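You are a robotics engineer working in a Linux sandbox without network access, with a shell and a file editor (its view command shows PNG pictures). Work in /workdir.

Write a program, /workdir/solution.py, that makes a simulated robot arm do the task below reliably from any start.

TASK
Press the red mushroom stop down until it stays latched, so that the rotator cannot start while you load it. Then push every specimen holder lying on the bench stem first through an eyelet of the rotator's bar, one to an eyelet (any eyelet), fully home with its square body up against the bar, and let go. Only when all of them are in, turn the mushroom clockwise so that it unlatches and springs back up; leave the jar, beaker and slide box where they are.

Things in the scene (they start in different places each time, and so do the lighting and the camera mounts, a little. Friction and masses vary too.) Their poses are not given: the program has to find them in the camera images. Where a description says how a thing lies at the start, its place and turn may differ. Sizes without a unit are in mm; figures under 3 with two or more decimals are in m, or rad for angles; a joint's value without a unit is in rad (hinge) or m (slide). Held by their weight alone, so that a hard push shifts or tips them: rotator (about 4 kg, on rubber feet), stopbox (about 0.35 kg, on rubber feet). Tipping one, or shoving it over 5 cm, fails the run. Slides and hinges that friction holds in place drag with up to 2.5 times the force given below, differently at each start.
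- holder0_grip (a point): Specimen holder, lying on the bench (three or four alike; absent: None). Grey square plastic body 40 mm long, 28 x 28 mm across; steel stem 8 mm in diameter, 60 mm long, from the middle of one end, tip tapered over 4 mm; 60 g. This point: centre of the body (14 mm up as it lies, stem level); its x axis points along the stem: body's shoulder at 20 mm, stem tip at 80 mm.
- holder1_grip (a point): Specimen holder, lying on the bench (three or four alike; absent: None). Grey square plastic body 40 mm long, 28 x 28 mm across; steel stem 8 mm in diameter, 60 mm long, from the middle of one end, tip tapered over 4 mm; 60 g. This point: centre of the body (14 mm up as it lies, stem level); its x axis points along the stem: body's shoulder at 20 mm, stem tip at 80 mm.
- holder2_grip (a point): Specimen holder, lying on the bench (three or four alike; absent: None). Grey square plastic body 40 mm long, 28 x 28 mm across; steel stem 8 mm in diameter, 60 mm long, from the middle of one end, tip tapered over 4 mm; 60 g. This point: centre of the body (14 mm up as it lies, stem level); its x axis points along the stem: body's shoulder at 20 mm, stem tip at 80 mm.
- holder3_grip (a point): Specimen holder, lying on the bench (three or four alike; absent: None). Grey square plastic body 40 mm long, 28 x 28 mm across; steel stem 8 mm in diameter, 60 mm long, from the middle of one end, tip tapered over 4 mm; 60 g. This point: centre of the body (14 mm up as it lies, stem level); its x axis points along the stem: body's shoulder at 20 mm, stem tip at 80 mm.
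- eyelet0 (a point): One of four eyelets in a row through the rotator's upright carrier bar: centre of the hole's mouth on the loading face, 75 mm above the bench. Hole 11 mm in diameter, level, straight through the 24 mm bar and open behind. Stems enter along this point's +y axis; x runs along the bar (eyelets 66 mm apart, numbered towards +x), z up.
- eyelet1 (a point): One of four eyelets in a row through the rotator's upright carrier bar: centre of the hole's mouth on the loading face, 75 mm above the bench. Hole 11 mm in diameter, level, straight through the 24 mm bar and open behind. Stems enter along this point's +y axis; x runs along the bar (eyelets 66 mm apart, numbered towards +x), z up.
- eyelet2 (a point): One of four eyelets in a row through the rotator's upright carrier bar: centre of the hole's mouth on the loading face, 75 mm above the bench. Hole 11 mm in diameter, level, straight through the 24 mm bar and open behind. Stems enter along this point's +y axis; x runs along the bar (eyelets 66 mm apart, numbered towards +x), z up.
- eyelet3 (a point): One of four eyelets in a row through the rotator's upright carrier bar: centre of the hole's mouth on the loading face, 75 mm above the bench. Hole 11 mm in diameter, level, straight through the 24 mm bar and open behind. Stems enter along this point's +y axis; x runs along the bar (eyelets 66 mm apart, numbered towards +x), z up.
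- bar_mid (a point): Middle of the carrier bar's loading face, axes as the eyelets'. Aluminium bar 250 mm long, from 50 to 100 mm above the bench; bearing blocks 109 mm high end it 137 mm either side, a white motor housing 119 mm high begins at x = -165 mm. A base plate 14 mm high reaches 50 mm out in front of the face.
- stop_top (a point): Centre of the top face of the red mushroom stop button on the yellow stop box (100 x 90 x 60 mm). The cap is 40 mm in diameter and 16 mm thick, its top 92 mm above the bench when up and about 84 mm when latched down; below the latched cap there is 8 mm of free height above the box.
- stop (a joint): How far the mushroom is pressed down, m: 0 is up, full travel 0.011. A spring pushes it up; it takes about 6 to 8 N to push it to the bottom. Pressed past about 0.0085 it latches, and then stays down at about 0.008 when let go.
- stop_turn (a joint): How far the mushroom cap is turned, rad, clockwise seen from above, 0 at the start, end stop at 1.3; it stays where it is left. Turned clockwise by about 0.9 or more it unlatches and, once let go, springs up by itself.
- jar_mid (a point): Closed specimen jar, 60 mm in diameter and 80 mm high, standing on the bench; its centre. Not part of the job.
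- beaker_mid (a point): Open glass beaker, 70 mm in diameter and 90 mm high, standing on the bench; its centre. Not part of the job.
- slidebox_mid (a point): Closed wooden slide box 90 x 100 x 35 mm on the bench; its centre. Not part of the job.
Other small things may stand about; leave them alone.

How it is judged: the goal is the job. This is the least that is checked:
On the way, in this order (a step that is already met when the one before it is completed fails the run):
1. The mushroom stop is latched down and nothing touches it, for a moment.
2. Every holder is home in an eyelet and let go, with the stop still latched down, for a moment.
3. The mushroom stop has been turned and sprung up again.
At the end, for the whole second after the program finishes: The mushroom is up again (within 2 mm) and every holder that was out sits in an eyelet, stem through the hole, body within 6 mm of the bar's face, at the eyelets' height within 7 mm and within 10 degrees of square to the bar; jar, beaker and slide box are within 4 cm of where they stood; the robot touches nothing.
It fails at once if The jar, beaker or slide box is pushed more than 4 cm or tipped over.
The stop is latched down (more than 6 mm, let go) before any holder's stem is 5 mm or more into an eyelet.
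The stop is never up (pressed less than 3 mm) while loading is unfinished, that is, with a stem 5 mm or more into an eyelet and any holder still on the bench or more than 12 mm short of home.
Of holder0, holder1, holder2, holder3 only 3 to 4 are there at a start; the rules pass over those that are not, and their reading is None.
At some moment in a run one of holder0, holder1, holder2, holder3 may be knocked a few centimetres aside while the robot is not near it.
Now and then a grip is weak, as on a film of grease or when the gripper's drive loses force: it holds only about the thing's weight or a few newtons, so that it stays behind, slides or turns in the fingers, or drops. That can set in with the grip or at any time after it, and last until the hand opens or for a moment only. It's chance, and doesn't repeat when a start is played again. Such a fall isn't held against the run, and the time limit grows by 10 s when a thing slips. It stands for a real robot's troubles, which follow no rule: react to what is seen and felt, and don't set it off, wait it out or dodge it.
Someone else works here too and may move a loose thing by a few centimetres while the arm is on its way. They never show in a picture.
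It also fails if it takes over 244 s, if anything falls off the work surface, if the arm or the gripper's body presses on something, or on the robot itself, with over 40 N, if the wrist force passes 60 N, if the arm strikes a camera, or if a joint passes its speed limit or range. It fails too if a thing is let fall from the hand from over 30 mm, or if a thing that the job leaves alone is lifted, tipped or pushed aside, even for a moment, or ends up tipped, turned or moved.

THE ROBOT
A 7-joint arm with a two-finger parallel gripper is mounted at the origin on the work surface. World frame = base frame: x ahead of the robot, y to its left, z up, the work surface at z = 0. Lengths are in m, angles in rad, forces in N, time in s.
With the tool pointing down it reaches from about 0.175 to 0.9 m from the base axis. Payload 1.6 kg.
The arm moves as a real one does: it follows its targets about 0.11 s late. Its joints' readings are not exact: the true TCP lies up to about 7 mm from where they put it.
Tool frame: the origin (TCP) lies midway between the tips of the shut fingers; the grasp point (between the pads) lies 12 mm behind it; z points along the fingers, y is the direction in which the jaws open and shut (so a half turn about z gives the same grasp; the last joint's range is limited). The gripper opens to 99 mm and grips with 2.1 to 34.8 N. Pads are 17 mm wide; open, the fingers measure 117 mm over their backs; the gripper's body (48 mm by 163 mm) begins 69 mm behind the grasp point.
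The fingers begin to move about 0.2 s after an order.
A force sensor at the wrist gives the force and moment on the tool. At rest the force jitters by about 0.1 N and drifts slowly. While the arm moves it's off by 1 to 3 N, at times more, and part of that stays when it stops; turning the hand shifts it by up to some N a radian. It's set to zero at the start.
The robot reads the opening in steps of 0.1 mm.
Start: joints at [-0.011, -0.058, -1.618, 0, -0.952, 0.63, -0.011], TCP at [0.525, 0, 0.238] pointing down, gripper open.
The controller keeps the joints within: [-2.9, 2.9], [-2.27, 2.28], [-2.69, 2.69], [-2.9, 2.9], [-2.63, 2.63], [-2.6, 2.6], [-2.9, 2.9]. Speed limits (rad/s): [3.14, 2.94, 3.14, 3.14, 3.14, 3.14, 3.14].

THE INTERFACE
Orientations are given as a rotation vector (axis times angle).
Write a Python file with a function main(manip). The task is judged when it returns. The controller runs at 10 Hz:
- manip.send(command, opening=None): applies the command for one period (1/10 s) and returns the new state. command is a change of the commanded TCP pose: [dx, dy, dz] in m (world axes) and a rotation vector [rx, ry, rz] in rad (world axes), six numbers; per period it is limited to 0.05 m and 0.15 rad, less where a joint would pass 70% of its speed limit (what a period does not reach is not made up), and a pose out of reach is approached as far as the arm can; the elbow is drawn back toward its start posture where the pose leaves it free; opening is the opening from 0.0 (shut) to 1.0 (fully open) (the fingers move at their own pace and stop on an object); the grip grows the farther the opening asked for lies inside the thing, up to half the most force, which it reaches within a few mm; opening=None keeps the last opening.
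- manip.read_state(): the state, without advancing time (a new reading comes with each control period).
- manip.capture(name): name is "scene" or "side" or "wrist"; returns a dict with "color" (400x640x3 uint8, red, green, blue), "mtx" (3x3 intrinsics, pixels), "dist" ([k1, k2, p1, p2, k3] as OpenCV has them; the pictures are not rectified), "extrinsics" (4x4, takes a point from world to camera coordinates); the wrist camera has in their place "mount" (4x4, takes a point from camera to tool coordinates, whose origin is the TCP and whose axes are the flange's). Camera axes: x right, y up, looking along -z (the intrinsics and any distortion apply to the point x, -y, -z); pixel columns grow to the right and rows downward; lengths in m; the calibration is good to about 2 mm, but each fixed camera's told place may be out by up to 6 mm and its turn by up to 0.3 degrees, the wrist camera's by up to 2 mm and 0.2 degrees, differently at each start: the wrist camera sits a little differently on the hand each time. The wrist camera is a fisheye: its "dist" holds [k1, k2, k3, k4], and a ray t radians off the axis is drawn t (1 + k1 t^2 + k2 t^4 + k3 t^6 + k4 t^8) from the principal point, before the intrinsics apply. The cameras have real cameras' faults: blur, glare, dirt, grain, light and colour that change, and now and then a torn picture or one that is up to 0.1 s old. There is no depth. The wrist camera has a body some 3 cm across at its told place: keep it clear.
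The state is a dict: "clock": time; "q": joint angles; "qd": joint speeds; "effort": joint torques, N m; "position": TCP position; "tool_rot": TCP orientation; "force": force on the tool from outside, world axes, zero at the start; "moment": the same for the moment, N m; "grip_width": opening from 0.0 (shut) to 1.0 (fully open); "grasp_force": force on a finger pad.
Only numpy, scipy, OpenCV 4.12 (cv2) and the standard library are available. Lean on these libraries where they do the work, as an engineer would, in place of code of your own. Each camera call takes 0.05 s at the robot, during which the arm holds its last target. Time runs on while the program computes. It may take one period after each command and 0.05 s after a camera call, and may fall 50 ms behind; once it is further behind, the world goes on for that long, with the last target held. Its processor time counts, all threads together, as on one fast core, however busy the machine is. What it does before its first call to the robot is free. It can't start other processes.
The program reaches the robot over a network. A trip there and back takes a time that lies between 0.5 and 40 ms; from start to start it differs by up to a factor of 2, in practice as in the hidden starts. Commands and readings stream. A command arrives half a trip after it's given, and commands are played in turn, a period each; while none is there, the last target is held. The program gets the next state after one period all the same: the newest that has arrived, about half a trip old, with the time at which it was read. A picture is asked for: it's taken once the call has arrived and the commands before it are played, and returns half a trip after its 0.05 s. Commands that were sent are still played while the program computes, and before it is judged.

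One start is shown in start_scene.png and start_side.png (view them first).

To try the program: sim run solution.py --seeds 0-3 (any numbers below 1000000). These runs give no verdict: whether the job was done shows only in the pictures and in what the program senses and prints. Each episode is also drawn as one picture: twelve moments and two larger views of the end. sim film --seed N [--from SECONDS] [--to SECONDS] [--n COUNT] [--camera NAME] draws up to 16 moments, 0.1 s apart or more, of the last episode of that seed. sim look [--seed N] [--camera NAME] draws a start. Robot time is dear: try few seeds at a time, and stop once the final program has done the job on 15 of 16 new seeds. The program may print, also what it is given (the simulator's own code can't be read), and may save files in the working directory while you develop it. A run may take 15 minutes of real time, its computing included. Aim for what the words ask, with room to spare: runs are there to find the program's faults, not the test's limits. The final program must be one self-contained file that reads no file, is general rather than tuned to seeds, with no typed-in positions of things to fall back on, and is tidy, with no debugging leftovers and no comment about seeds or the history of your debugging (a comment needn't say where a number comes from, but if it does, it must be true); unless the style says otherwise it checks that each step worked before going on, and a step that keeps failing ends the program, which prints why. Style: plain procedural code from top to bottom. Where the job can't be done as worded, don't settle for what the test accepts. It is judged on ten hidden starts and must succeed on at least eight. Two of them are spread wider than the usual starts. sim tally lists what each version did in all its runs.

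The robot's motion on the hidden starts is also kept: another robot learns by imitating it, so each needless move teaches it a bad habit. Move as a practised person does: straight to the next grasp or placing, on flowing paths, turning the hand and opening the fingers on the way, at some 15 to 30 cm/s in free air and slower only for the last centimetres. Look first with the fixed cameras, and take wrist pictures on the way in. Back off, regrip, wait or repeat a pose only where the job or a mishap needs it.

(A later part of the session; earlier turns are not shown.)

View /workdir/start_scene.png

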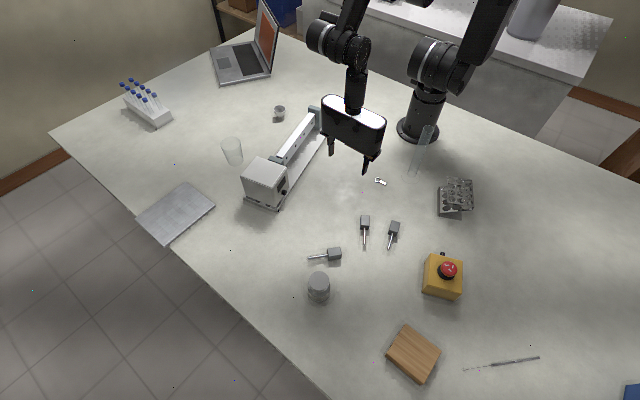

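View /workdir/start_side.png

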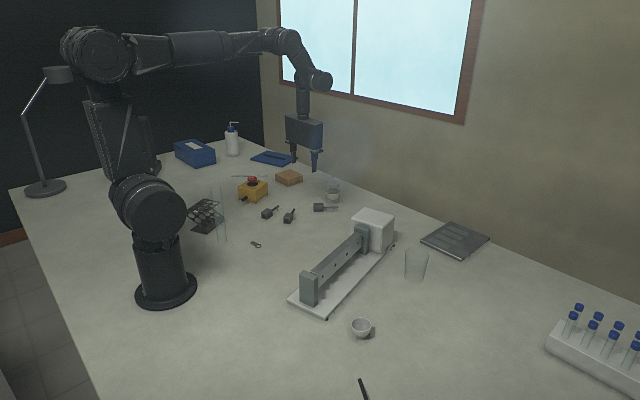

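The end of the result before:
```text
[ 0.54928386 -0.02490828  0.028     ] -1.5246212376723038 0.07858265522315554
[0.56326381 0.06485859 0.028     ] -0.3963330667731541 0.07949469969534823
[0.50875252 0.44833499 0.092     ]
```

```bash
cd /workdir; cat > probe.py <<'E'
import numpy as np,pickle
def main(m):
    log=[];pics=[];cmd=np.r_[m.read_state()['position'],0.]
    def go(p,T,o=None,tag='',cap=False):
        a=cmd.copy();n=int(T*10)
        for i in range(1,n+1):
            u=i/n;t=a+(np.array(p)-a)*(3*u*u-2*u**3);d=t-cmd;cmd[:]=t
            s=m.send([*d[:3],0,0,d[3]],o);log.append((tag,cmd.copy(),s))
            if cap: pics.append((tag,s,m.capture('wrist'),m.read_state()))
            if np.linalg.norm(s['force'])>14:print('force',tag);return
    def pic(tag):
        go(cmd.copy(),.5,tag=tag);s=m.read_state();pics.append((tag,s,m.capture('wrist'),m.read_state()))
    pic('start')
    S=[0.503,0.438]
    go([*S,.17,0],3,0.,'tostop');pic('stop17');go([*S,.11,0],1);pic('stop11')
    for i in range(40):
        go(cmd-[0,0,.001,0],.1,tag='press')
        if log[-1][2]['force'][2]>12:break
    go(cmd+[0,0,.002,0],.1,tag='rel');go(cmd+[0,0,.002,0],.1,tag='rel');go(cmd+[0,0,.002,0],.1,tag='rel')
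    go([*S,.15,0],1,.6,'up');pic('stopdown')
    th=2.9557;ex=np.array([np.cos(th),np.sin(th)]);ey=np.array([-ex[1],ex[0]]);B=np.array([.5486,-.2265])
    for H,y,k,fl in (([.5493,-.0249],-1.5246,-.033,0),([.5633,.0649],-.396,.033,1)):
        y+=fl*np.pi;yi=th-1.5*np.pi+fl*np.pi
        go([*H,.14,y],5,.6,'toH');pic('h14');go([*H,.06,y],1);pic('h6');go([*H,.008,y],1,tag='down');pic('h1')
        go(cmd.copy(),1.2,0.,'close');pic('held')
        E=B+k*ex
        go([*H,.07,y],1,tag='lift');pic('lifted')
        go([*(E-.1*ey),.17,yi],2,tag='carry');pic('b17');go([*(E-.095*ey),.12,yi],1);pic('b12');go([*(E-.09*ey),.069,yi],1);pic('b7')
        for i in range(40):
            go(cmd+[*(ey*.002),0,0],.1,tag='ins')
            if np.linalg.norm(log[-1][2]['force'])>7:break
        pic('in');go(cmd.copy(),1,.55,'open');pic('open');go(cmd+[0,0,.08,0],1);pic('above')
    pickle.dump((log,pics),open('d/probe.pkl','wb'))
E
time sim run probe.py --seeds 0; python3 -c "
from u import *
np.set_printoptions(precision=2,suppress=True,linewidth=200)
log,pics=pickle.load(open('d/probe.pkl','rb'))
for i,(t,c,s) in enumerate(log):
    if t in('press','rel','close','open') or (t=='ins' and i%2) or (i+1<len(log) and log[i+1][0]!=t and t): print(t,'%.2f'%s['clock'],c[:3]*1e3,(s['position']-c[:3])*1e3,s['force'],s['moment']*100,'%.1f %.1f'%(s['grip_width']*99,s['grasp_force']))
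L=[]
for t,s,c,s2 in pics:
    im=c['color'].copy();cv2.putText(im,t,(5,390),0,1,(255,255,0),2);L.append(im)
print(s['clock'],s2['clock'])
mos(L[1:13],3,'a');mos(L[13:],3,'b')
"
```

View /workdir/pics/a.png

View /workdir/pics/b.png

```text
seed 0: ran (62.53 s)
  peaks (forces smoothed over 0.04 s; joint_speed as a share of its limit): {'wrist_N': 14.37, 'joint_speed': 0.38}; upsets: ['holder0 knocked at 43.0 s']
  printed:
    force rel
seed 0 drawn, picture: /workdir/pics/film_27_0.png
1 run
start 0.50 [524.58   0.04 238.03] [-0. -0. -0.] [-0.01 -0.02  0.  ] [0.43 0.1  0.5 ] 99.0 0.0
tostop 3.55 [503. 438. 170.] [ 0.52 -1.87  0.59] [ 0.08  0.07 -0.28] [ 1.76 -0.23  0.11] 0.4 0.0
stop17 4.05 [503. 438. 170.] [ 0.46 -0.19  0.58] [-0.04 -0.01 -0.17] [-1.13 -0.04  1.23] 0.4 0.0
stop11 5.60 [503. 438. 110.] [0.49 0.05 0.32] [-0.13 -0.1   0.05] [-1.22  0.45 -0.54] 0.4 0.0
press 5.75 [503. 438. 109.] [0.57 0.11 1.32] [-0.04 -0.05  0.08] [-0.43  0.68 -0.02] 0.4 0.0
press 5.85 [503. 438. 108.] [0.78 0.25 2.25] [0.   0.03 0.12] [ 1.88 -0.12 -0.92] 0.4 0.0
press 5.95 [503. 438. 107.] [0.62 0.11 2.31] [ 0.26 -0.    0.21] [-0.44 -0.82 -0.06] 0.4 0.0
press 6.05 [503. 438. 106.] [ 0.42 -0.05  1.85] [-0.05  0.07  0.07] [ 0.78 -0.57 -1.42] 0.4 0.0
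press 6.15 [503. 438. 105.] [ 0.38 -0.09  1.54] [-0.01  0.12  0.06] [ 0.38 -1.02 -0.2 ] 0.4 0.0
press 6.25 [503. 438. 104.] [ 0.39 -0.08  1.45] [-0.13  0.01  0.06] [ 0.96  0.24 -0.06] 0.4 0.0
press 6.35 [503. 438. 103.] [ 0.42 -0.06  1.45] [-0.03  0.11  0.19] [ 0.85 -1.43 -0.79] 0.4 0.0
press 6.45 [503. 438. 102.] [ 0.43 -0.05  1.46] [-0.03  0.16  0.04] [ 0.19 -0.01 -0.23] 0.4 0.0
press 6.55 [503. 438. 101.] [ 0.43 -0.05  1.45] [-0.2  -0.1   0.04] [-0.03 -0.21  0.41] 0.4 0.0
press 6.65 [503. 438. 100.] [ 0.43 -0.05  1.44] [ 0.06  0.04 -0.02] [-0.45  0.29  0.62] 0.4 0.0
press 6.75 [503. 438.  99.] [ 0.43 -0.05  1.44] [0.03 0.13 0.15] [ 0.57 -0.48 -0.04] 0.4 0.0
press 6.85 [503. 438.  98.] [ 0.43 -0.05  1.43] [0.15 0.07 0.19] [ 0.02 -0.13  0.04] 0.4 0.0
press 6.95 [503. 438.  97.] [ 0.43 -0.04  1.43] [-0.13  0.15  0.21] [ 0.46 -0.14  0.3 ] 0.4 0.0
press 7.05 [503. 438.  96.] [ 0.43 -0.05  1.43] [-0.03 -0.08  0.15] [ 1.05  1.29 -0.55] 0.4 0.0
press 7.15 [503. 438.  95.] [ 0.43 -0.05  1.43] [-0.02  0.22  0.2 ] [ 0.99 -0.14 -0.6 ] 0.4 0.0
press 7.25 [503. 438.  94.] [ 0.43 -0.04  1.43] [-0.06  0.18 -0.17] [0.59 0.09 0.32] 0.4 0.0
press 7.35 [503. 438.  93.] [ 0.43 -0.04  1.43] [0.17 0.1  0.21] [-0.63 -0.08 -0.62] 0.4 0.0
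press 7.45 [503. 438.  92.] [ 0.43 -0.04  1.43] [0.02 0.13 0.04] [-0.31 -0.59  0.47] 0.4 0.0
press 7.55 [503. 438.  91.] [ 0.43 -0.04  1.43] [0.16 0.15 0.06] [-0.63 -0.24 -0.06] 0.4 0.0
press 7.65 [503. 438.  90.] [ 0.44 -0.04  1.43] [-0.04  0.01  0.03] [ 0.36 -0.26 -0.63] 0.4 0.0
press 7.75 [503. 438.  89.] [ 0.43 -0.05  1.43] [-0.09  0.18  0.02] [ 0.13 -1.2   1.38] 0.4 0.0
press 7.85 [503. 438.  88.] [ 0.43 -0.04  1.43] [0.12 0.11 0.08] [-0.19  0.18  0.15] 0.4 0.0
press 7.95 [503. 438.  87.] [ 0.43 -0.04  1.43] [0.01 0.15 0.11] [-0.15 -0.39 -0.35] 0.4 0.0
press 8.05 [503. 438.  86.] [ 0.43 -0.04  1.43] [ 0.03  0.25 -0.06] [0.53 0.27 0.27] 0.4 0.0
press 8.15 [503. 438.  85.] [ 0.45 -0.02  1.75] [-0.75 -0.5   3.67] [-9.19 13.93  0.23] 0.4 1.8
press 8.25 [503. 438.  84.] [ 0.48 -0.01  2.3 ] [-1.36 -1.26  5.57] [-19.25  24.51  -0.2 ] 0.4 2.6
press 8.35 [503. 438.  83.] [ 0.47 -0.01  2.46] [-1.77 -1.53  6.59] [-21.17  29.26   0.82] 0.4 3.2
press 8.45 [503. 438.  82.] [ 0.47 -0.01  2.63] [-1.83 -1.37  7.05] [-24.45  30.34   0.54] 0.4 3.3
press 8.55 [503. 438.  81.] [ 0.48 -0.    2.78] [-1.89 -1.6   6.78] [-25.8   34.64   0.8 ] 0.4 3.4
press 8.65 [503. 438.  80.] [0.51 0.02 2.64] [-1.57 -1.58  3.98] [-18.9   23.69   0.67] 0.4 1.9
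press 8.75 [503. 438.  79.] [ 0.48 -0.    2.14] [-0.83 -0.76  4.01] [-13.06  17.82   0.73] 0.4 1.9
press 8.85 [503. 438.  78.] [ 0.47 -0.01  1.79] [-1.12 -0.67  4.  ] [-12.79  17.51   0.21] 0.4 2.1
press 8.95 [503. 438.  77.] [ 0.47 -0.01  1.67] [-1.41 -0.93  4.37] [-14.08  19.01   1.19] 0.4 2.2
press 9.05 [503. 438.  76.] [ 0.46 -0.02  1.63] [-1.32 -1.09  4.62] [-14.03  20.02   0.04] 0.4 2.3
press 9.15 [503. 438.  75.] [ 0.45 -0.02  1.6 ] [-1.12 -0.93  4.88] [-14.95  22.39   0.24] 0.4 2.4
press 9.25 [503. 438.  74.] [ 0.47 -0.02  1.75] [-2.03 -1.66 10.37] [-25.97  35.52  -0.56] 0.4 5.1
press 9.35 [503. 438.  73.] [0.5  0.01 2.68] [-2.71 -2.38 12.3 ] [-37.5   49.71   0.6 ] 0.4 6.1
rel 9.45 [503. 438.  75.] [0.51 0.01 0.62] [-3.16 -2.71 14.1 ] [-44.2   57.47   1.81] 0.4 7.0
rel 9.55 [503. 438.  77.] [ 0.5   0.01 -1.16] [-2.25 -1.84  7.58] [-31.08  42.27   0.72] 0.4 3.7
rel 9.65 [503. 438.  79.] [ 0.45 -0.03 -2.63] [-0.89 -0.95  4.4 ] [-11.67  16.73   0.9 ] 0.4 2.2
up 10.65 [503. 438. 150.] [ 0.73  0.21 -1.47] [ 0.22 -0.19  0.5 ] [-0.41 -0.47  0.5 ] 59.4 0.0
stopdown 11.15 [503. 438. 150.] [ 0.37 -0.1   0.49] [-0.06  0.11 -0.12] [0.85 0.18 0.59] 59.4 0.0
toH 16.21 [549.3 -24.9 140. ] [0.35 0.71 0.45] [ 0.66 -1.05 -0.12] [-3.65 -2.43  0.93] 59.4 0.0
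h14 16.71 [549.3 -24.9 140. ] [0.44 0.07 0.46] [ 0.64 -0.72  0.15] [-2.17 -1.48  1.24] 59.4 0.0
h6 18.26 [549.3 -24.9  60. ] [ 0.55 -0.03  0.66] [ 0.71 -0.79  0.16] [-3.13 -1.98  0.21] 59.4 0.0
down 19.31 [549.3 -24.9   8. ] [ 0.04 -0.01  1.78] [ 0.32 -0.91 -0.21] [-2.16 -2.12  1.69] 59.4 0.0
h1 19.81 [549.3 -24.9   8. ] [ 0.47 -0.03  0.48] [ 0.76 -0.75  0.06] [-1.6  -2.1   0.48] 59.4 0.0
close 19.96 [549.3 -24.9   8. ] [ 0.47 -0.03  0.48] [ 0.64 -0.76  0.17] [-2.57 -1.88  0.68] 59.4 0.0
close 20.06 [549.3 -24.9   8. ] [ 0.48 -0.03  0.48] [ 0.72 -0.84  0.14] [-1.95 -2.88 -0.5 ] 59.4 0.0
close 20.16 [549.3 -24.9   8. ] [ 0.49 -0.03  0.48] [ 0.72 -0.74  0.08] [-2.74 -1.5   0.17] 42.8 0.0
close 20.26 [549.3 -24.9   8. ] [ 0.54 -0.03  0.47] [ 0.66 -0.5   0.26] [ 1.39 -0.28  0.54] 27.9 17.4
close 20.36 [549.3 -24.9   8. ] [ 0.55 -0.03  0.48] [ 0.61 -0.72 -0.35] [-2.78 -3.51  0.39] 27.9 17.4
close 20.46 [549.3 -24.9   8. ] [ 0.55 -0.03  0.48] [ 0.67 -0.81 -0.37] [-1.43 -2.49  0.55] 27.9 17.4
close 20.56 [549.3 -24.9   8. ] [ 0.55 -0.03  0.48] [ 0.66 -0.83 -0.35] [-2.57 -2.47  0.53] 27.9 17.4
close 20.66 [549.3 -24.9   8. ] [ 0.55 -0.03  0.48] [ 0.62 -0.8  -0.42] [-3.15 -2.39 -0.07] 27.9 17.4
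close 20.76 [549.3 -24.9   8. ] [ 0.55 -0.03  0.48] [ 0.78 -0.83 -0.38] [-2.09 -2.03  1.31] 27.9 17.4
close 20.86 [549.3 -24.9   8. ] [ 0.55 -0.03  0.48] [ 0.7  -0.87 -0.32] [-1.89 -2.37  0.99] 27.9 17.4
close 20.96 [549.3 -24.9   8. ] [ 0.54 -0.03  0.48] [ 0.75 -0.82 -0.34] [-2.7  -2.26  0.69] 27.9 17.4
close 21.06 [549.3 -24.9   8. ] [ 0.49 -0.03  0.47] [ 0.71 -0.87 -0.18] [-1.76 -2.82  1.16] 27.9 17.4
held 21.56 [549.3 -24.9   8. ] [ 0.4  -0.03  0.47] [ 0.81 -0.77  0.19] [-2.27 -3.83  0.96] 27.9 17.4
lift 22.61 [549.3 -24.9  70. ] [ 0.84 -0.05 -1.19] [ 0.12 -0.86 -0.17] [-2.27 -2.85  1.1 ] 27.9 17.4
lifted 23.11 [549.3 -24.9  70. ] [ 0.38 -0.02  0.42] [ 0.7  -0.78 -0.64] [-2.21 -2.06  0.54] 27.9 17.4
carry 25.16 [ 599.51 -134.32  170.  ] [ 0.04  0.96 -0.51] [ 0.57 -1.33 -0.38] [-4.74 -1.87  0.6 ] 27.9 17.4
b17 25.66 [ 599.51 -134.32  170.  ] [0.28 0.1  0.32] [ 0.53 -0.82 -0.73] [-2.71 -1.56  0.19] 27.9 17.4
b12 27.22 [ 598.59 -139.24  120.  ] [ 0.47 -0.03  0.36] [ 0.57 -1.04 -0.57] [-3.22 -2.19 -0.16] 27.9 17.4
b7 28.77 [ 597.67 -144.15   69.  ] [ 0.45 -0.07  0.34] [ 0.65 -1.01 -0.51] [-2.33 -1.33  0.14] 27.9 17.4
ins 29.02 [ 596.93 -148.08   69.  ] [0.78 2.04 0.38] [ 0.83 -0.78 -0.25] [-3.08 -2.04  0.4 ] 27.9 17.4
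ins 29.22 [ 596.19 -152.01   69.  ] [0.88 1.77 0.71] [ 0.73 -1.22 -0.64] [-3.09 -2.25  0.71] 27.9 17.4
ins 29.42 [ 595.45 -155.94   69.  ] [1.   1.77 0.61] [ 0.59 -1.02 -0.29] [-2.49 -2.19  0.76] 27.9 17.4
ins 29.62 [ 594.71 -159.87   69.  ] [0.95 1.81 0.46] [ 0.32 -0.54 -0.89] [-2.57 -2.38  0.31] 27.9 17.4
ins 29.82 [ 593.97 -163.81   69.  ] [0.85 1.86 0.46] [ 0.56 -0.45 -0.56] [-1.64 -1.24  0.44] 27.9 17.4
ins 30.02 [ 593.23 -167.74   69.  ] [0.77 1.88 0.45] [ 0.62 -0.87 -0.76] [-2.61 -2.55  0.67] 27.9 17.4
ins 30.22 [ 592.49 -171.67   69.  ] [0.7  1.9  0.44] [ 0.6  -1.01 -0.54] [-3.41 -1.57  0.61] 27.9 17.4
ins 30.42 [ 591.75 -175.6    69.  ] [0.64 1.92 0.43] [ 0.83 -1.   -0.63] [-2.64 -2.79  0.59] 27.9 17.4
ins 30.62 [ 591.01 -179.53   69.  ] [0.56 1.94 0.42] [ 0.46 -0.99 -0.6 ] [-3.15 -2.86  0.18] 27.9 17.4
ins 30.82 [ 590.27 -183.46   69.  ] [0.66 1.91 0.43] [ 0.61 -1.   -0.42] [-3.03 -1.79  0.47] 27.9 17.4
ins 31.02 [ 589.53 -187.39   69.  ] [0.72 1.89 0.45] [ 0.54 -0.85 -0.61] [-2.78 -1.9   1.35] 27.9 17.4
ins 31.22 [ 588.79 -191.32   69.  ] [0.76 1.88 0.45] [ 0.81 -0.89 -0.49] [-2.5  -2.26  0.46] 27.9 17.4
ins 31.42 [ 588.05 -195.25   69.  ] [0.77 1.88 0.45] [ 0.62 -1.05 -0.56] [-1.86 -0.99  1.57] 27.9 17.4
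ins 31.62 [ 587.32 -199.18   69.  ] [0.77 1.88 0.45] [ 0.48 -0.96 -0.42] [-1.77 -2.35  0.6 ] 27.9 17.4
ins 31.82 [ 586.58 -203.12   69.  ] [0.77 1.88 0.45] [ 0.88 -0.79 -0.44] [-2.65 -1.7   0.43] 27.9 17.4
ins 32.02 [ 585.84 -207.05   69.  ] [0.77 1.88 0.45] [ 0.57 -0.77 -0.33] [-1.96 -0.91  0.17] 27.9 17.4
ins 32.22 [ 585.1  -210.98   69.  ] [0.77 1.87 0.45] [ 0.64 -0.89 -0.55] [-2.14 -2.22  0.24] 27.9 17.4
ins 32.42 [ 584.36 -214.91   69.  ] [0.78 1.88 0.45] [ 0.51 -0.86 -0.46] [-2.05 -1.31 -0.18] 27.9 17.4
ins 32.62 [ 583.62 -218.84   69.  ] [1.19 4.35 0.48] [2.02 8.07 1.28] [159.52 -28.91  10.29] 27.9 17.3
in 33.12 [ 583.62 -218.84   69.  ] [1.16 4.32 0.49] [ 2.24 10.99  2.06] [207.24 -33.9   10.27] 27.9 17.3
open 33.27 [ 583.62 -218.84   69.  ] [1.16 4.32 0.49] [ 2.26 10.85  1.99] [208.16 -33.47  10.06] 27.9 17.3
open 33.37 [ 583.62 -218.84   69.  ] [1.16 4.32 0.49] [ 2.19 10.86  2.03] [207.31 -32.59  10.51] 27.9 17.3
open 33.47 [ 583.62 -218.84   69.  ] [0.58 0.38 0.63] [ 0.44 -1.12  0.21] [-4.34 -1.42  0.6 ] 44.4 0.0
open 33.57 [ 583.62 -218.84   69.  ] [ 0.41 -0.32  0.62] [ 0.62 -0.89 -0.01] [-2.7  -2.23  0.28] 53.2 0.0
open 33.67 [ 583.62 -218.84   69.  ] [ 0.41 -0.45  0.59] [ 0.65 -0.94  0.06] [-2.37 -2.22 -0.16] 54.3 0.0
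open 33.77 [ 583.62 -218.84   69.  ] [ 0.45 -0.47  0.58] [ 0.66 -0.86 -0.08] [-2.52 -2.29  0.88] 54.4 0.0
open 33.87 [ 583.62 -218.84   69.  ] [ 0.47 -0.48  0.58] [ 0.53 -0.86 -0.01] [-3.17 -2.41  1.06] 54.4 0.0
open 33.97 [ 583.62 -218.84   69.  ] [ 0.48 -0.49  0.58] [ 0.44 -0.92 -0.02] [-3.14 -1.69  0.11] 54.4 0.0
open 34.07 [ 583.62 -218.84   69.  ] [ 0.5  -0.49  0.57] [ 0.49 -0.9  -0.11] [-3.15 -1.74  1.07] 54.4 0.0
open 34.17 [ 583.62 -218.84   69.  ] [ 0.51 -0.5   0.58] [ 0.54 -0.93 -0.11] [-3.1  -2.59  1.53] 54.4 0.0
open 34.27 [ 583.62 -218.84   69.  ] [ 0.51 -0.5   0.57] [ 0.65 -0.86  0.04] [-3.23 -1.3  -0.1 ] 54.4 0.0
open 34.37 [ 583.62 -218.84   69.  ] [ 0.52 -0.5   0.57] [ 0.61 -0.95  0.11] [-2.93 -2.35 -0.22] 54.4 0.0
open 34.47 [ 583.62 -218.84   69.  ] [ 0.52 -0.5   0.57] [ 0.63 -0.89 -0.07] [-2.09 -2.7   0.33] 54.4 0.0
open 34.57 [ 583.62 -218.84   69.  ] [ 0.53 -0.5   0.57] [ 0.57 -0.93  0.07] [-1.86 -1.01  1.04] 54.4 0.0
open 34.67 [ 583.62 -218.84   69.  ] [ 0.53 -0.5   0.56] [ 0.66 -0.87  0.07] [-2.67 -2.1   0.63] 54.4 0.0
above 36.22 [ 583.62 -218.84  149.  ] [ 0.35 -0.03  0.49] [ 0.48 -1.05  0.18] [-2.88 -0.85  1.22] 54.4 0.0
toH 41.27 [563.3  64.9 140. ] [ 0.04 -0.47  0.42] [-0.43 -1.41  0.04] [-3.72  1.89 -0.89] 59.4 0.0
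h14 41.77 [563.3  64.9 140. ] [ 0.35 -0.09  0.4 ] [-0.65 -1.26  0.1 ] [-5.52  1.9   0.03] 59.4 0.0
h6 43.32 [563.3  64.9  60. ] [0.54 0.03 0.64] [-0.65 -1.29  0.12] [-4.42  2.   -0.56] 59.4 0.0
down 44.38 [563.3  64.9   8. ] [ 0.03 -0.02  1.77] [-0.79 -1.37 -0.36] [-5.51  1.21  0.64] 59.4 0.0
h1 44.88 [563.3  64.9   8. ] [0.46 0.02 0.47] [-0.62 -1.36  0.11] [-3.91  1.95 -0.52] 59.4 0.0
close 45.02 [563.3  64.9   8. ] [0.47 0.02 0.47] [-0.59 -1.33  0.04] [-4.19  2.62 -1.08] 59.4 0.0
close 45.12 [563.3  64.9   8. ] [0.47 0.02 0.47] [-0.64 -1.33  0.1 ] [-4.74  1.78  0.23] 59.4 0.0
close 45.23 [563.3  64.9   8. ] [0.48 0.03 0.47] [-0.53 -1.4   0.08] [-4.88  1.97 -0.55] 42.8 0.0
close 45.33 [563.3  64.9   8. ] [0.52 0.05 0.48] [-0.79 -1.11  0.88] [-0.95  4.78 -0.48] 27.9 17.4
close 45.42 [563.3  64.9   8. ] [0.51 0.05 0.48] [-0.82 -1.14  0.94] [-3.91  4.89 -0.66] 27.9 17.4
close 45.52 [563.3  64.9   8. ] [0.51 0.05 0.48] [-0.75 -1.2   0.9 ] [-4.45  4.3  -0.13] 27.9 17.4
close 45.62 [563.3  64.9   8. ] [0.51 0.05 0.48] [-0.74 -1.22  0.92] [-3.89  5.17 -0.7 ] 27.9 17.4
close 45.73 [563.3  64.9   8. ] [0.51 0.05 0.48] [-0.74 -1.25  0.87] [-4.1   5.14 -0.87] 27.9 17.4
close 45.83 [563.3  64.9   8. ] [0.51 0.05 0.48] [-0.69 -1.23  0.9 ] [-3.49  4.71 -1.4 ] 27.9 17.4
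close 45.92 [563.3  64.9   8. ] [0.51 0.05 0.48] [-0.68 -1.17  1.16] [-2.91  3.01  0.71] 27.9 17.4
close 46.02 [563.3  64.9   8. ] [0.5  0.04 0.47] [-0.58 -1.5   0.79] [-9.21 -0.5  -0.22] 27.9 10.7
close 46.12 [563.3  64.9   8. ] [0.49 0.04 0.47] [-0.51 -1.57  0.73] [-11.    -1.3   -0.28] 27.9 6.7
held 46.62 [563.3  64.9   8. ] [0.39 0.03 0.47] [-0.43 -1.5   0.07] [-5.23 -1.23  0.55] 27.9 17.4
lift 47.67 [563.3  64.9  70. ] [ 0.83  0.08 -1.18] [-0.63 -1.3  -0.59] [-3.75  2.89 -1.05] 27.9 17.4
lifted 48.17 [563.3  64.9  70. ] [0.37 0.04 0.42] [-0.51 -1.34 -0.74] [-4.44  1.36  0.01] 27.9 17.4
carry 50.23 [ 534.65 -122.12  170.  ] [ 0.45  1.4  -0.52] [-1.06 -0.38 -0.52] [-1.91  3.58 -1.67] 27.9 17.4
b17 50.73 [ 534.65 -122.12  170.  ] [ 0.29 -0.02  0.45] [-0.92 -0.25 -0.6 ] [ 0.25  3.06 -0.96] 27.9 17.4
b12 52.27 [ 533.73 -127.04  120.  ] [ 0.46 -0.04  0.4 ] [-1.   -0.44 -0.77] [-1.28  3.21 -0.64] 27.9 17.4
b7 53.83 [ 532.8  -131.95   69.  ] [ 0.44 -0.04  0.45] [-0.98 -0.49 -0.65] [ 0.68  2.52 -1.21] 27.9 17.4
ins 53.98 [ 532.43 -133.92   69.  ] [0.76 1.68 0.48] [-1.06 -0.2  -0.67] [-0.21  3.47 -0.44] 27.9 17.4
ins 54.18 [ 531.69 -137.85   69.  ] [0.66 1.93 0.49] [-1.03 -0.45 -0.51] [-0.64  3.    0.  ] 27.9 17.4
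ins 54.38 [ 530.95 -141.78   69.  ] [0.8  1.82 0.52] [-0.9  -0.27 -0.71] [-0.74  2.41 -1.22] 27.9 17.4
ins 54.58 [ 530.22 -145.71   69.  ] [0.81 1.86 0.44] [-0.85 -0.37 -0.64] [-0.61  2.49 -0.06] 27.9 17.4
ins 54.78 [ 529.48 -149.64   69.  ] [0.8  1.89 0.44] [-0.84 -0.26 -0.61] [-0.7   3.28 -1.16] 27.9 17.4
ins 54.98 [ 528.74 -153.57   69.  ] [0.79 1.89 0.45] [-0.95 -0.35 -0.7 ] [-0.28  2.44 -0.63] 27.9 17.4
ins 55.18 [ 528.  -157.5   69. ] [0.78 1.89 0.45] [-0.77 -0.3  -0.75] [ 0.45  2.47 -0.51] 27.9 17.4
ins 55.38 [ 527.26 -161.43   69.  ] [0.79 1.89 0.45] [-0.76 -0.24 -0.54] [-1.04  2.98 -1.72] 27.9 17.4
ins 55.58 [ 526.52 -165.37   69.  ] [0.78 1.89 0.45] [-0.93 -0.33 -0.82] [-0.48  2.75 -0.58] 27.9 17.4
ins 55.78 [ 525.78 -169.3    69.  ] [0.78 1.89 0.45] [-1.02 -0.24 -0.83] [-0.73  4.07  0.03] 27.9 17.4
ins 55.98 [ 525.04 -173.23   69.  ] [0.78 1.89 0.45] [-1.18 -0.38 -0.67] [-1.11  3.47 -1.13] 27.9 17.4
ins 56.18 [ 524.3  -177.16   69.  ] [0.78 1.89 0.45] [-1.15 -0.36 -0.94] [-0.45  3.91 -0.68] 27.9 17.4
ins 56.38 [ 523.56 -181.09   69.  ] [0.78 1.89 0.45] [-0.67 -0.36 -0.59] [-0.33  2.59 -1.06] 27.9 17.4
ins 56.58 [ 522.82 -185.02   69.  ] [0.78 1.9  0.45] [-0.59 -0.45 -0.57] [-0.85  3.01 -1.29] 27.9 17.4
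ins 56.78 [ 522.08 -188.95   69.  ] [0.78 1.9  0.45] [-0.82 -0.64 -0.52] [-0.04  3.12 -0.86] 27.9 17.4
ins 56.98 [ 521.34 -192.88   69.  ] [0.78 1.89 0.45] [-1.05 -0.36 -0.61] [-0.41  4.4  -0.64] 27.9 17.4
ins 57.18 [ 520.6  -196.81   69.  ] [0.78 1.9  0.45] [-0.79 -0.17 -0.88] [ 0.31  2.73 -0.34] 27.9 17.4
ins 57.38 [ 519.87 -200.75   69.  ] [0.78 1.89 0.45] [-0.89 -0.5  -0.84] [-0.25  3.24  0.02] 27.9 17.4
ins 57.58 [ 519.13 -204.68   69.  ] [1.02 3.26 0.43] [1.03 7.14 0.54] [129.32 -28.54  -4.34] 27.9 17.4
in 58.08 [ 519.13 -204.68   69.  ] [1.01 3.23 0.44] [ 1.06 10.32  1.41] [184.55 -32.44  -6.41] 27.9 17.4
open 58.23 [ 519.13 -204.68   69.  ] [1.   3.23 0.44] [ 1.21 10.21  1.34] [185.26 -31.39  -5.9 ] 27.9 17.4
open 58.33 [ 519.13 -204.68   69.  ] [1.   3.23 0.44] [ 1.11 10.26  1.42] [184.71 -31.61  -6.3 ] 27.9 17.4
open 58.43 [ 519.13 -204.68   69.  ] [ 0.42 -0.    0.61] [-0.76 -0.49  0.12] [-2.72  2.78 -1.2 ] 44.4 0.0
open 58.53 [ 519.13 -204.68   69.  ] [ 0.34 -0.49  0.64] [-0.94 -0.28 -0.  ] [-0.01  2.16 -0.9 ] 53.2 0.0
open 58.63 [ 519.13 -204.68   69.  ] [ 0.36 -0.58  0.63] [-0.88 -0.26  0.03] [ 0.04  2.41 -0.52] 54.3 0.0
open 58.73 [ 519.13 -204.68   69.  ] [ 0.38 -0.6   0.6 ] [-0.78 -0.16  0.1 ] [-0.62  2.61 -0.42] 54.4 0.0
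open 58.83 [ 519.13 -204.68   69.  ] [ 0.4  -0.61  0.58] [-0.71 -0.17  0.01] [-0.47  2.55 -0.57] 54.4 0.0
open 58.93 [ 519.13 -204.68   69.  ] [ 0.41 -0.61  0.58] [-0.81 -0.14 -0.09] [-0.72  2.94 -0.97] 54.4 0.0
open 59.03 [ 519.13 -204.68   69.  ] [ 0.42 -0.62  0.58] [-0.77 -0.17 -0.04] [-0.24  1.85 -0.88] 54.4 0.0
open 59.13 [ 519.13 -204.68   69.  ] [ 0.43 -0.62  0.58] [-0.77 -0.19  0.19] [-0.38  2.52 -0.07] 54.4 0.0
open 59.23 [ 519.13 -204.68   69.  ] [ 0.44 -0.62  0.58] [-0.86 -0.2   0.03] [-0.75  2.47 -0.2 ] 54.4 0.0
open 59.33 [ 519.13 -204.68   69.  ] [ 0.45 -0.63  0.58] [-0.88 -0.24  0.01] [-0.97  1.68 -0.8 ] 54.4 0.0
open 59.43 [ 519.13 -204.68   69.  ] [ 0.45 -0.63  0.58] [-0.82 -0.21  0.04] [-1.26  2.82 -0.63] 54.4 0.0
open 59.53 [ 519.13 -204.68   69.  ] [ 0.45 -0.63  0.58] [-0.82 -0.19  0.02] [-1.29  2.99  0.07] 54.4 0.0
open 59.63 [ 519.13 -204.68   69.  ] [ 0.45 -0.63  0.58] [-0.78 -0.14  0.05] [-0.31  3.21  0.13] 54.4 0.0
61.1833 61.2333

real	2m16.830s
user	0m0.050s
sys	0m0.012s
```

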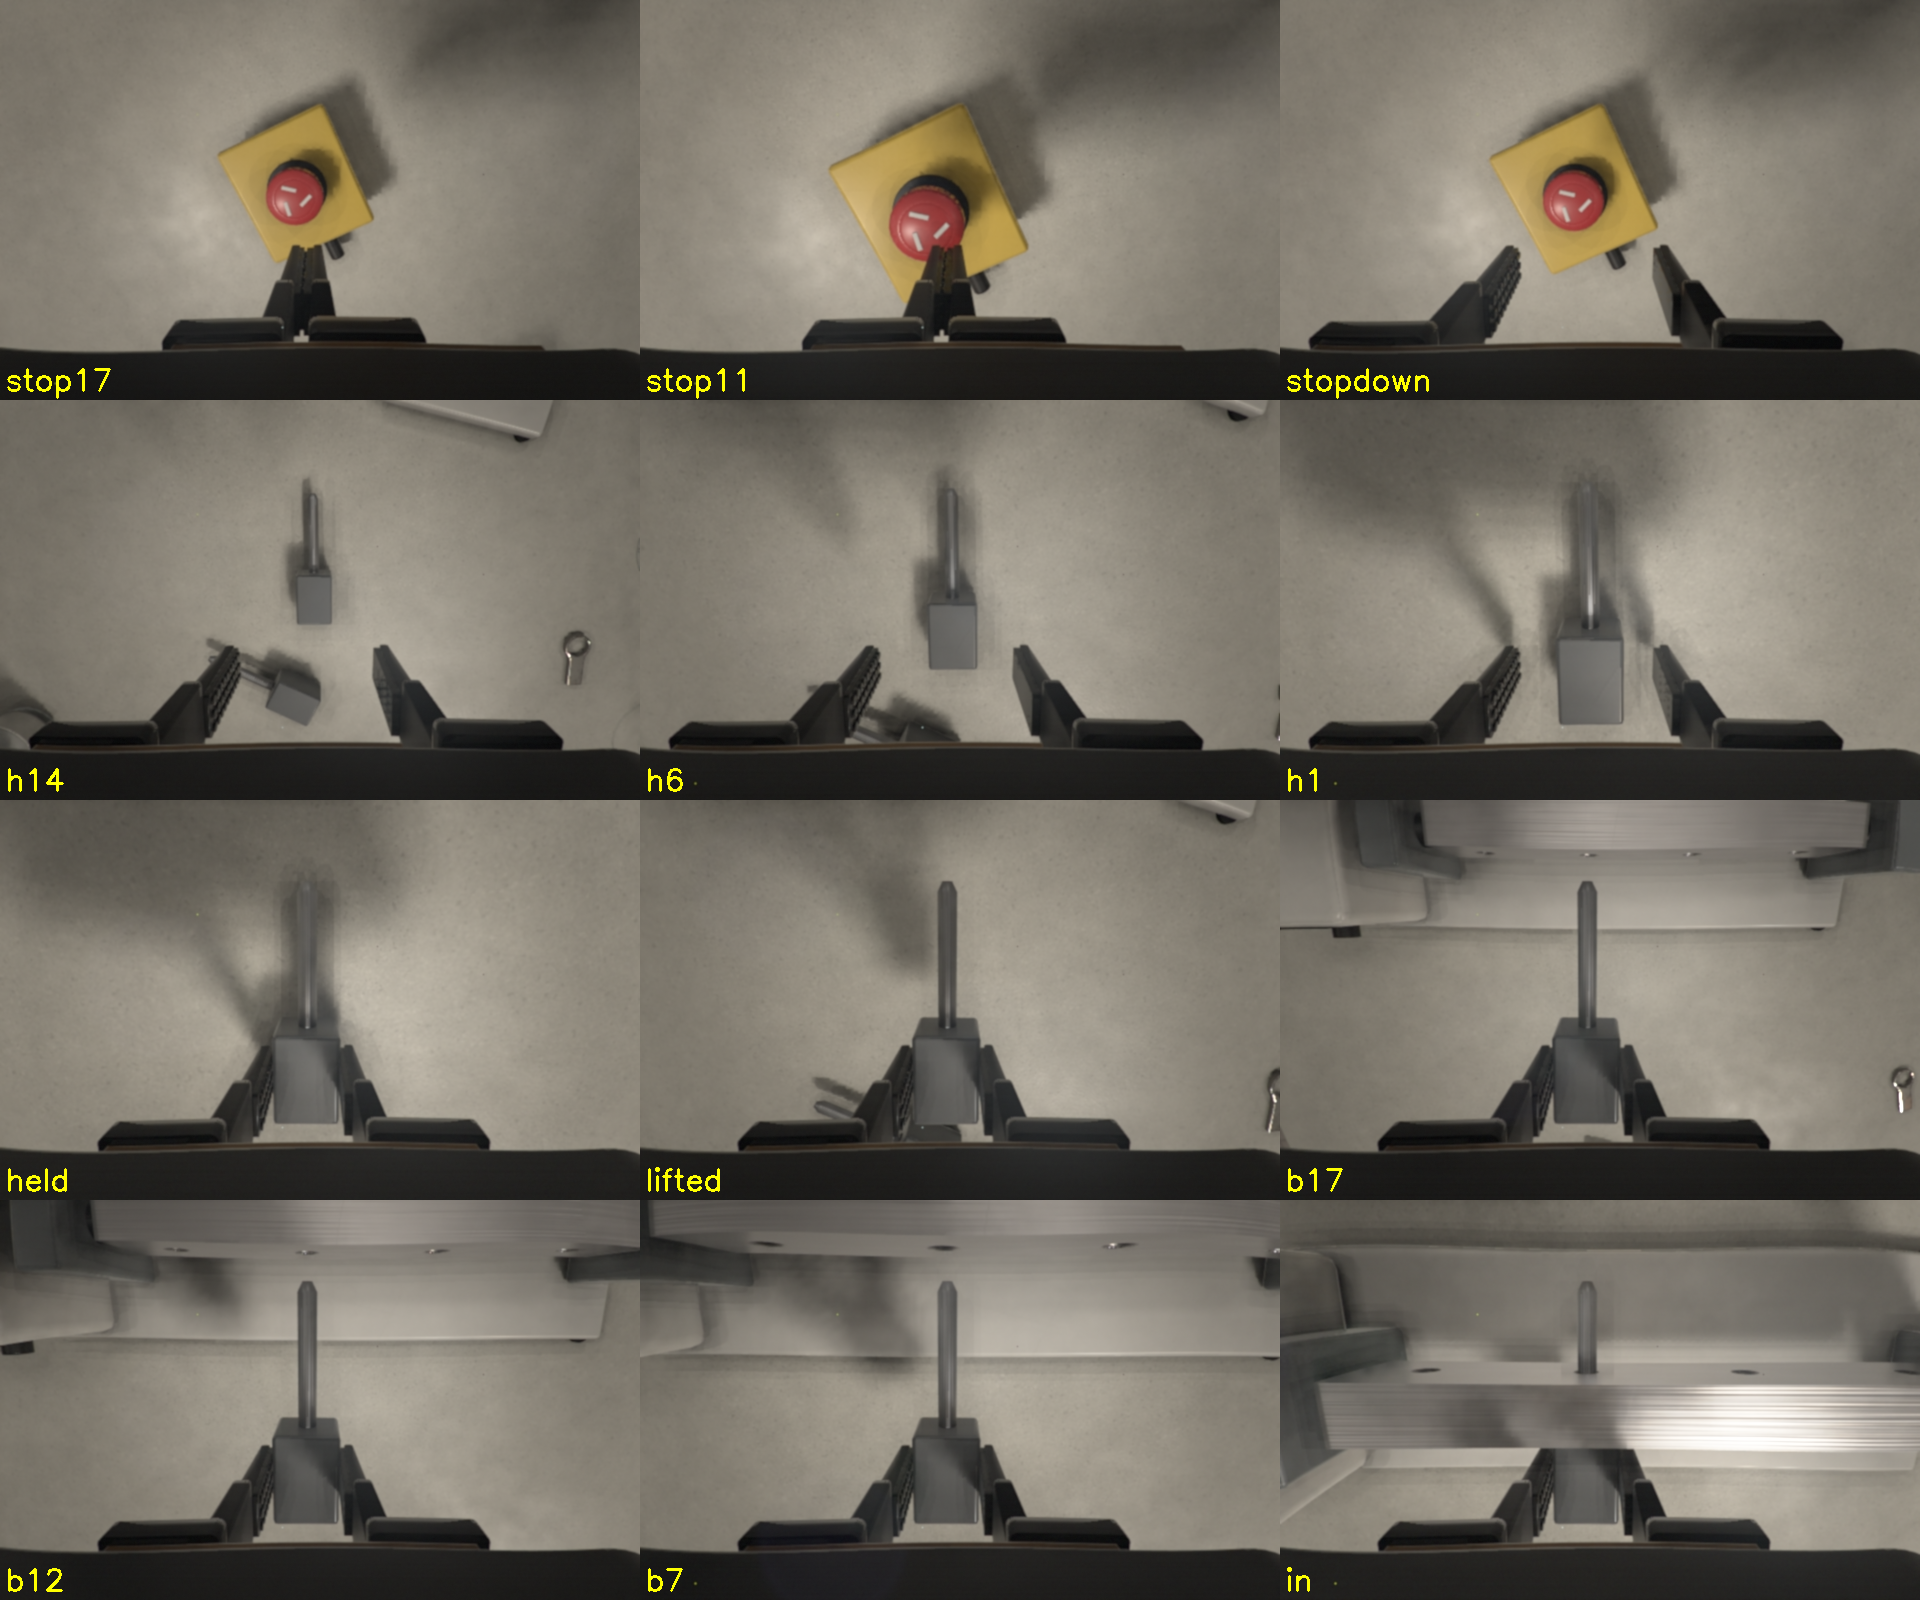

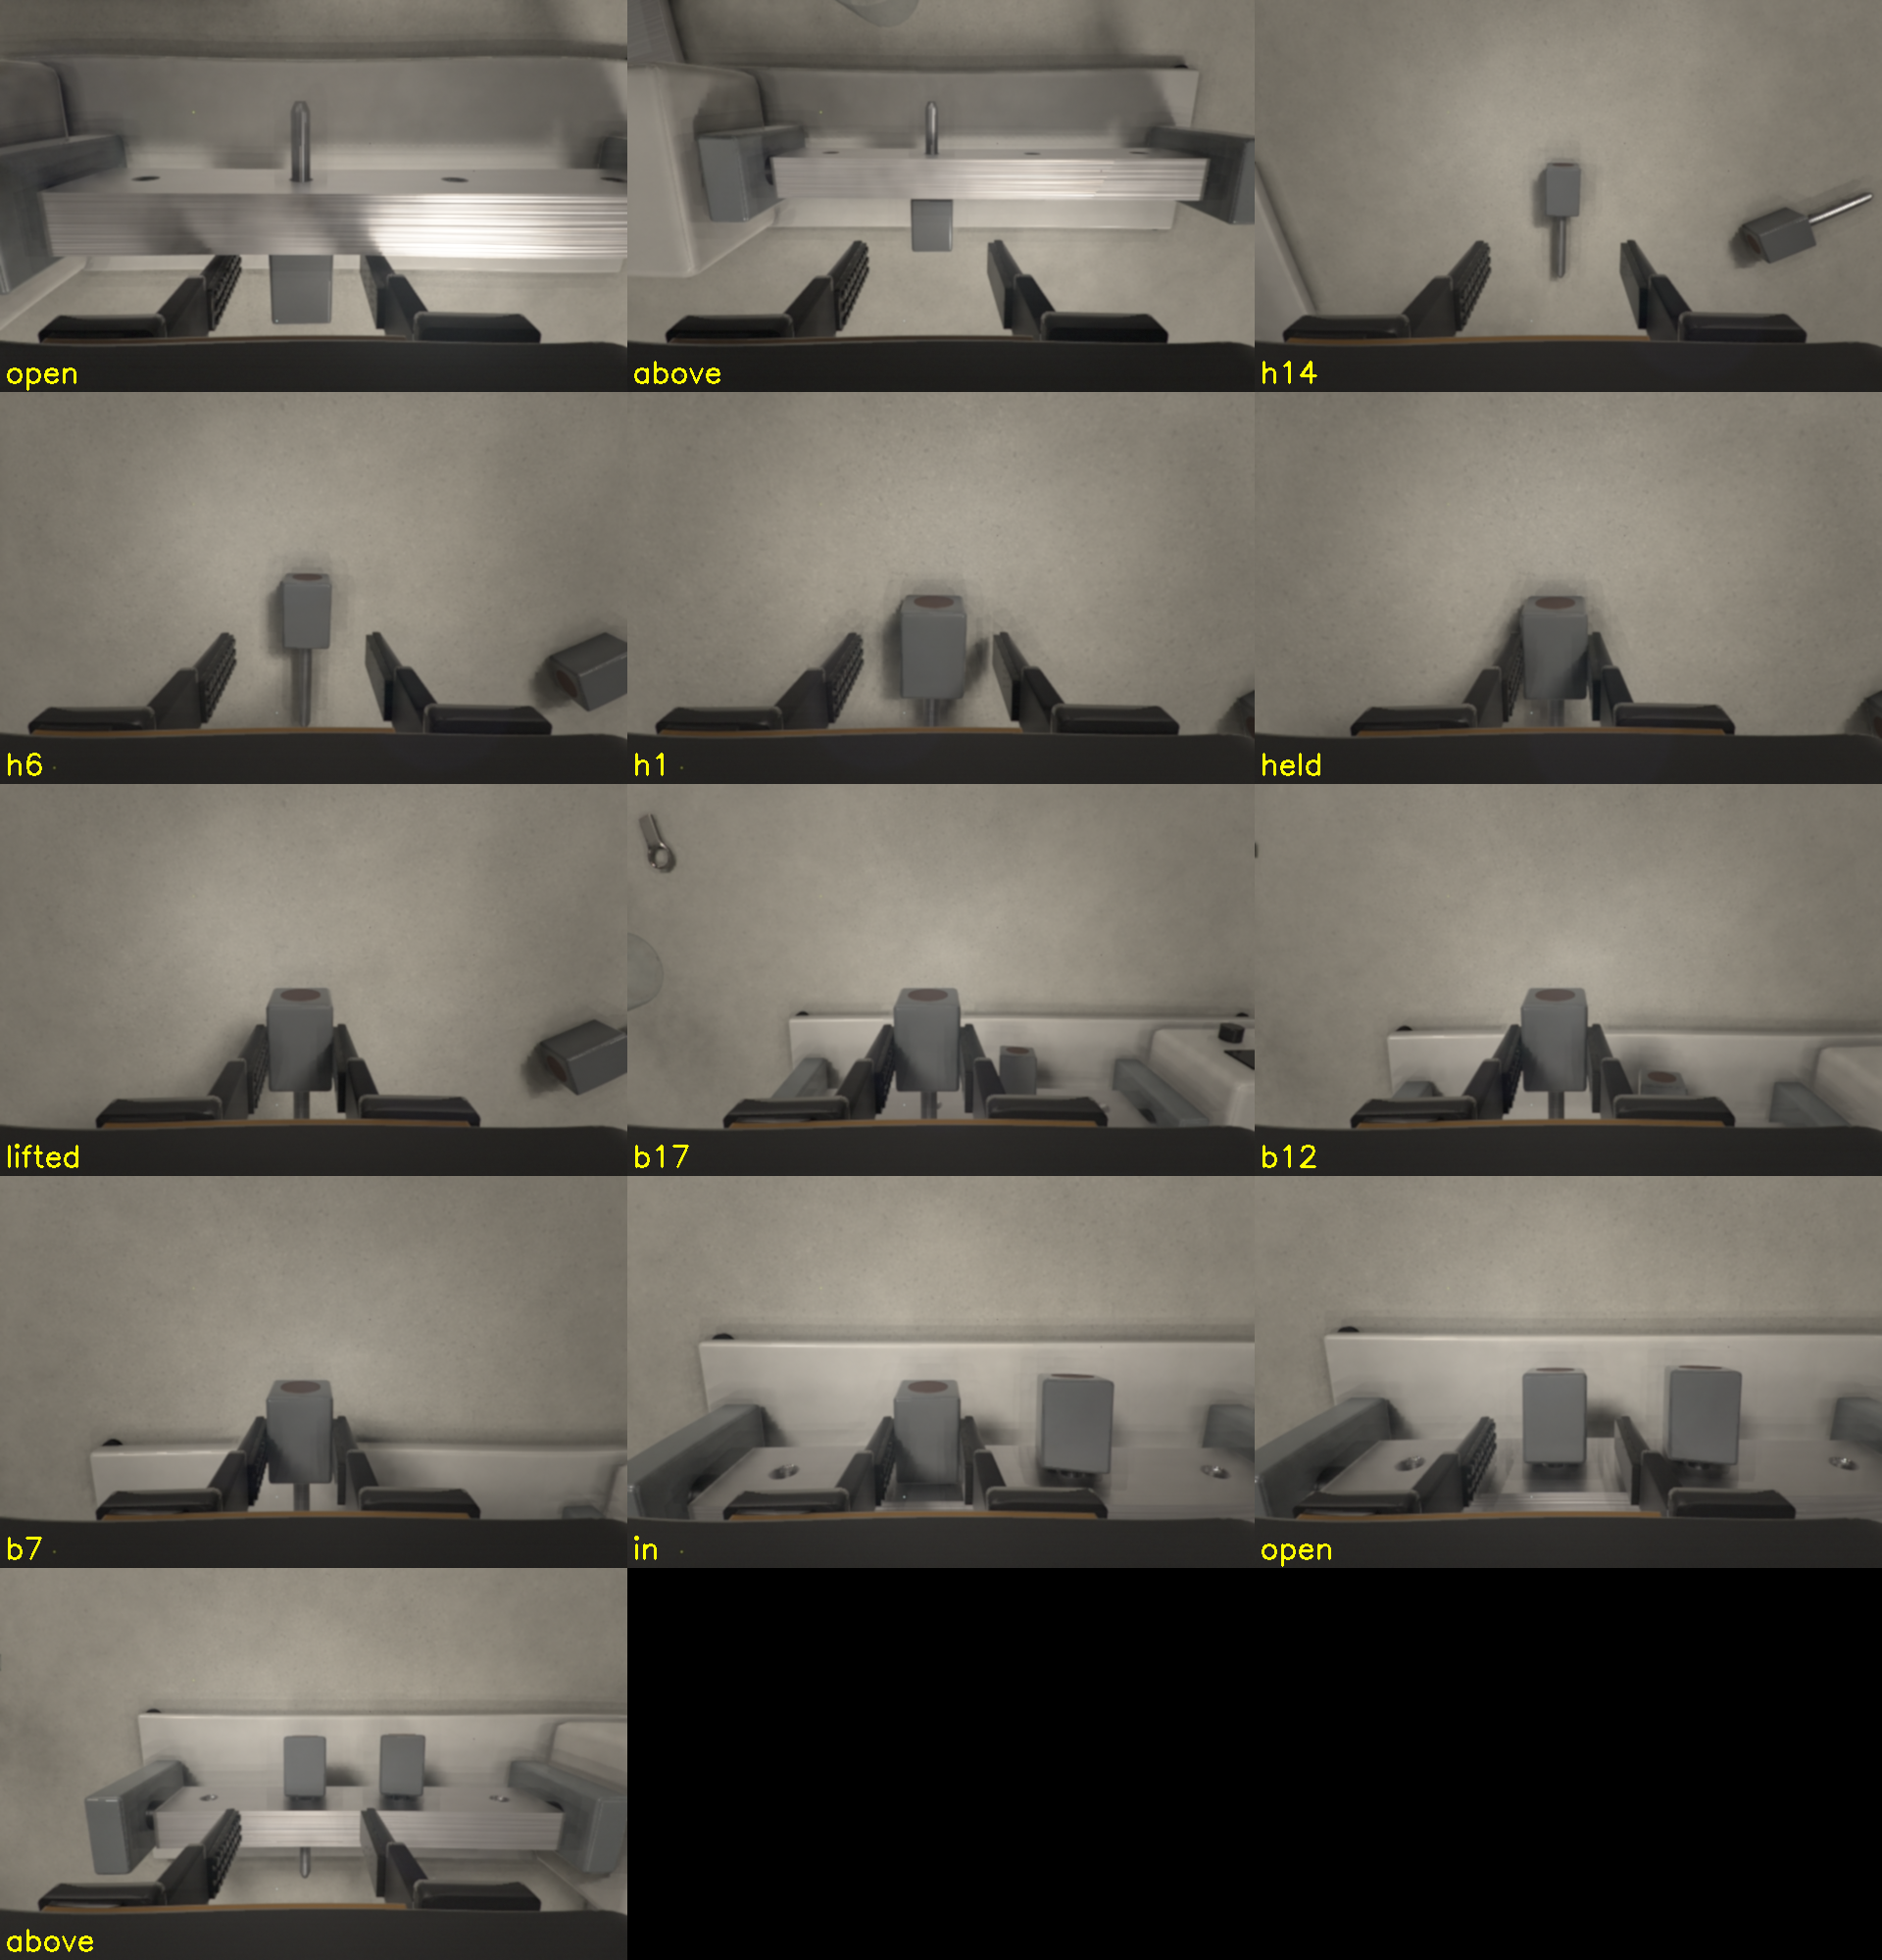

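```bash
cd /workdir; cat > probe2.py <<'E'
import numpy as np,pickle
def main(m):
    E=m.capture('scene')['extrinsics']
    PT={0:[(.68,-.02),(.40,0),(.55,.22),(.38,.55)],1:[(.66,.02),(.55,.03),(.4,0),(.38,.55)],5:[(.7,.2),(.55,.12),(.4,.1),(.38,.55)],11:[(.72,-.01),(.61,.02),(.4,0),(.38,.55)]}
    seed=[k for k in PT if np.allclose(pickle.load(open(f'd/s{k}.pkl','rb'))['scene'][0]['extrinsics'],E)][0]
    cmd=m.read_state()['position'].copy()
    def go(p,T):
        a=cmd.copy();n=int(T*10)
        for i in range(1,n+1):
            u=i/n;t=a+(np.array(p)-a)*(3*u*u-2*u**3);d=t-cmd;cmd[:]=t
            s=m.send([*d,0,0,0],0.)
        return s
    for j,p in enumerate(PT[seed]):
        if j==3: go([.42,.1,.14],.8);go([*p,.14],2)
        go([*p,.06],1.2);go([*p,.011],.6);f=go(cmd.copy(),.2)['force']
        for i in range(25):
            s=go(cmd-[0,0,.001],.1)
            if s['force'][2]-f[2]>2.5:break
        print(p,'r %.3f z %.2f'%(np.hypot(*p),s['position'][2]*1e3),s['q'].round(2))
        go([*p,.06],.5)
E
time sim run probe2.py --seeds 0,1,5,11
```

```text
seed 0: ran (21.15 s)
  peaks (forces smoothed over 0.04 s; joint_speed as a share of its limit): {'wrist_N': 12.11, 'joint_speed': 0.32}
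  printed:
    (0.68, -0.02) r 0.680 z -5.34 [-0.04  0.54 -1.43  0.   -0.66  0.51 -0.04]
    (0.4, 0) r 0.400 z -3.55 [-0.01 -0.14 -2.18 -0.   -0.84  0.26 -0.01]
    (0.55, 0.22) r 0.592 z -4.78 [ 0.37  0.34 -1.69 -0.   -0.71  0.41  0.37]
    (0.38, 0.55) r 0.669 z -5.27 [ 0.96  0.51 -1.47 -0.   -0.67  0.49  0.96]
seed 1: ran (21.05 s)
  peaks (forces smoothed over 0.04 s; joint_speed as a share of its limit): {'wrist_N': 10.69, 'joint_speed': 0.2}
  printed:
    (0.66, 0.02) r 0.660 z -5.22 [ 0.02  0.49 -1.49  0.   -0.67  0.49  0.02]
    (0.55, 0.03) r 0.551 z -4.49 [ 0.04  0.24 -1.8  -0.   -0.73  0.37  0.04]
    (0.4, 0) r 0.400 z -3.55 [-0.01 -0.14 -2.18 -0.   -0.84  0.26 -0.01]
    (0.38, 0.55) r 0.669 z -5.27 [ 0.96  0.51 -1.47 -0.   -0.67  0.5   0.96]
seed 5: ran (21.25 s)
  peaks (forces smoothed over 0.04 s; joint_speed as a share of its limit): {'wrist_N': 17.85, 'joint_speed': 0.28}
  printed:
    (0.7, 0.2) r 0.728 z -5.63 [ 0.27  0.65 -1.28  0.   -0.64  0.58  0.27]
    (0.55, 0.12) r 0.563 z -4.55 [ 0.2   0.27 -1.77 -0.   -0.73  0.38  0.2 ]
    (0.4, 0.1) r 0.412 z -3.71 [ 0.23 -0.1  -2.15 -0.   -0.83  0.27  0.23]
    (0.38, 0.55) r 0.669 z -5.27 [ 0.96  0.51 -1.47 -0.   -0.67  0.5   0.96]
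seed 11: ran (21.15 s)
  peaks (forces smoothed over 0.04 s; joint_speed as a share of its limit): {'wrist_N': 10.77, 'joint_speed': 0.26}
  printed:
    (0.72, -0.01) r 0.720 z -5.54 [-0.02  0.63 -1.3   0.   -0.64  0.57 -0.02]
    (0.61, 0.02) r 0.610 z -4.89 [ 0.02  0.38 -1.63 -0.   -0.7   0.43  0.02]
    (0.4, 0) r 0.400 z -3.55 [-0.01 -0.14 -2.18 -0.   -0.84  0.26 -0.01]
    (0.38, 0.55) r 0.669 z -5.27 [ 0.96  0.51 -1.47 -0.   -0.67  0.5   0.96]
seed 0 drawn, picture: /workdir/pics/film_31_0.png
seed 1 drawn, picture: /workdir/pics/film_31_1.png
seed 5 drawn, picture: /workdir/pics/film_31_5.png
seed 11 drawn, picture: /workdir/pics/film_31_11.png
4 run

real	0m44.138s
user	0m0.042s
sys	0m0.036s
```

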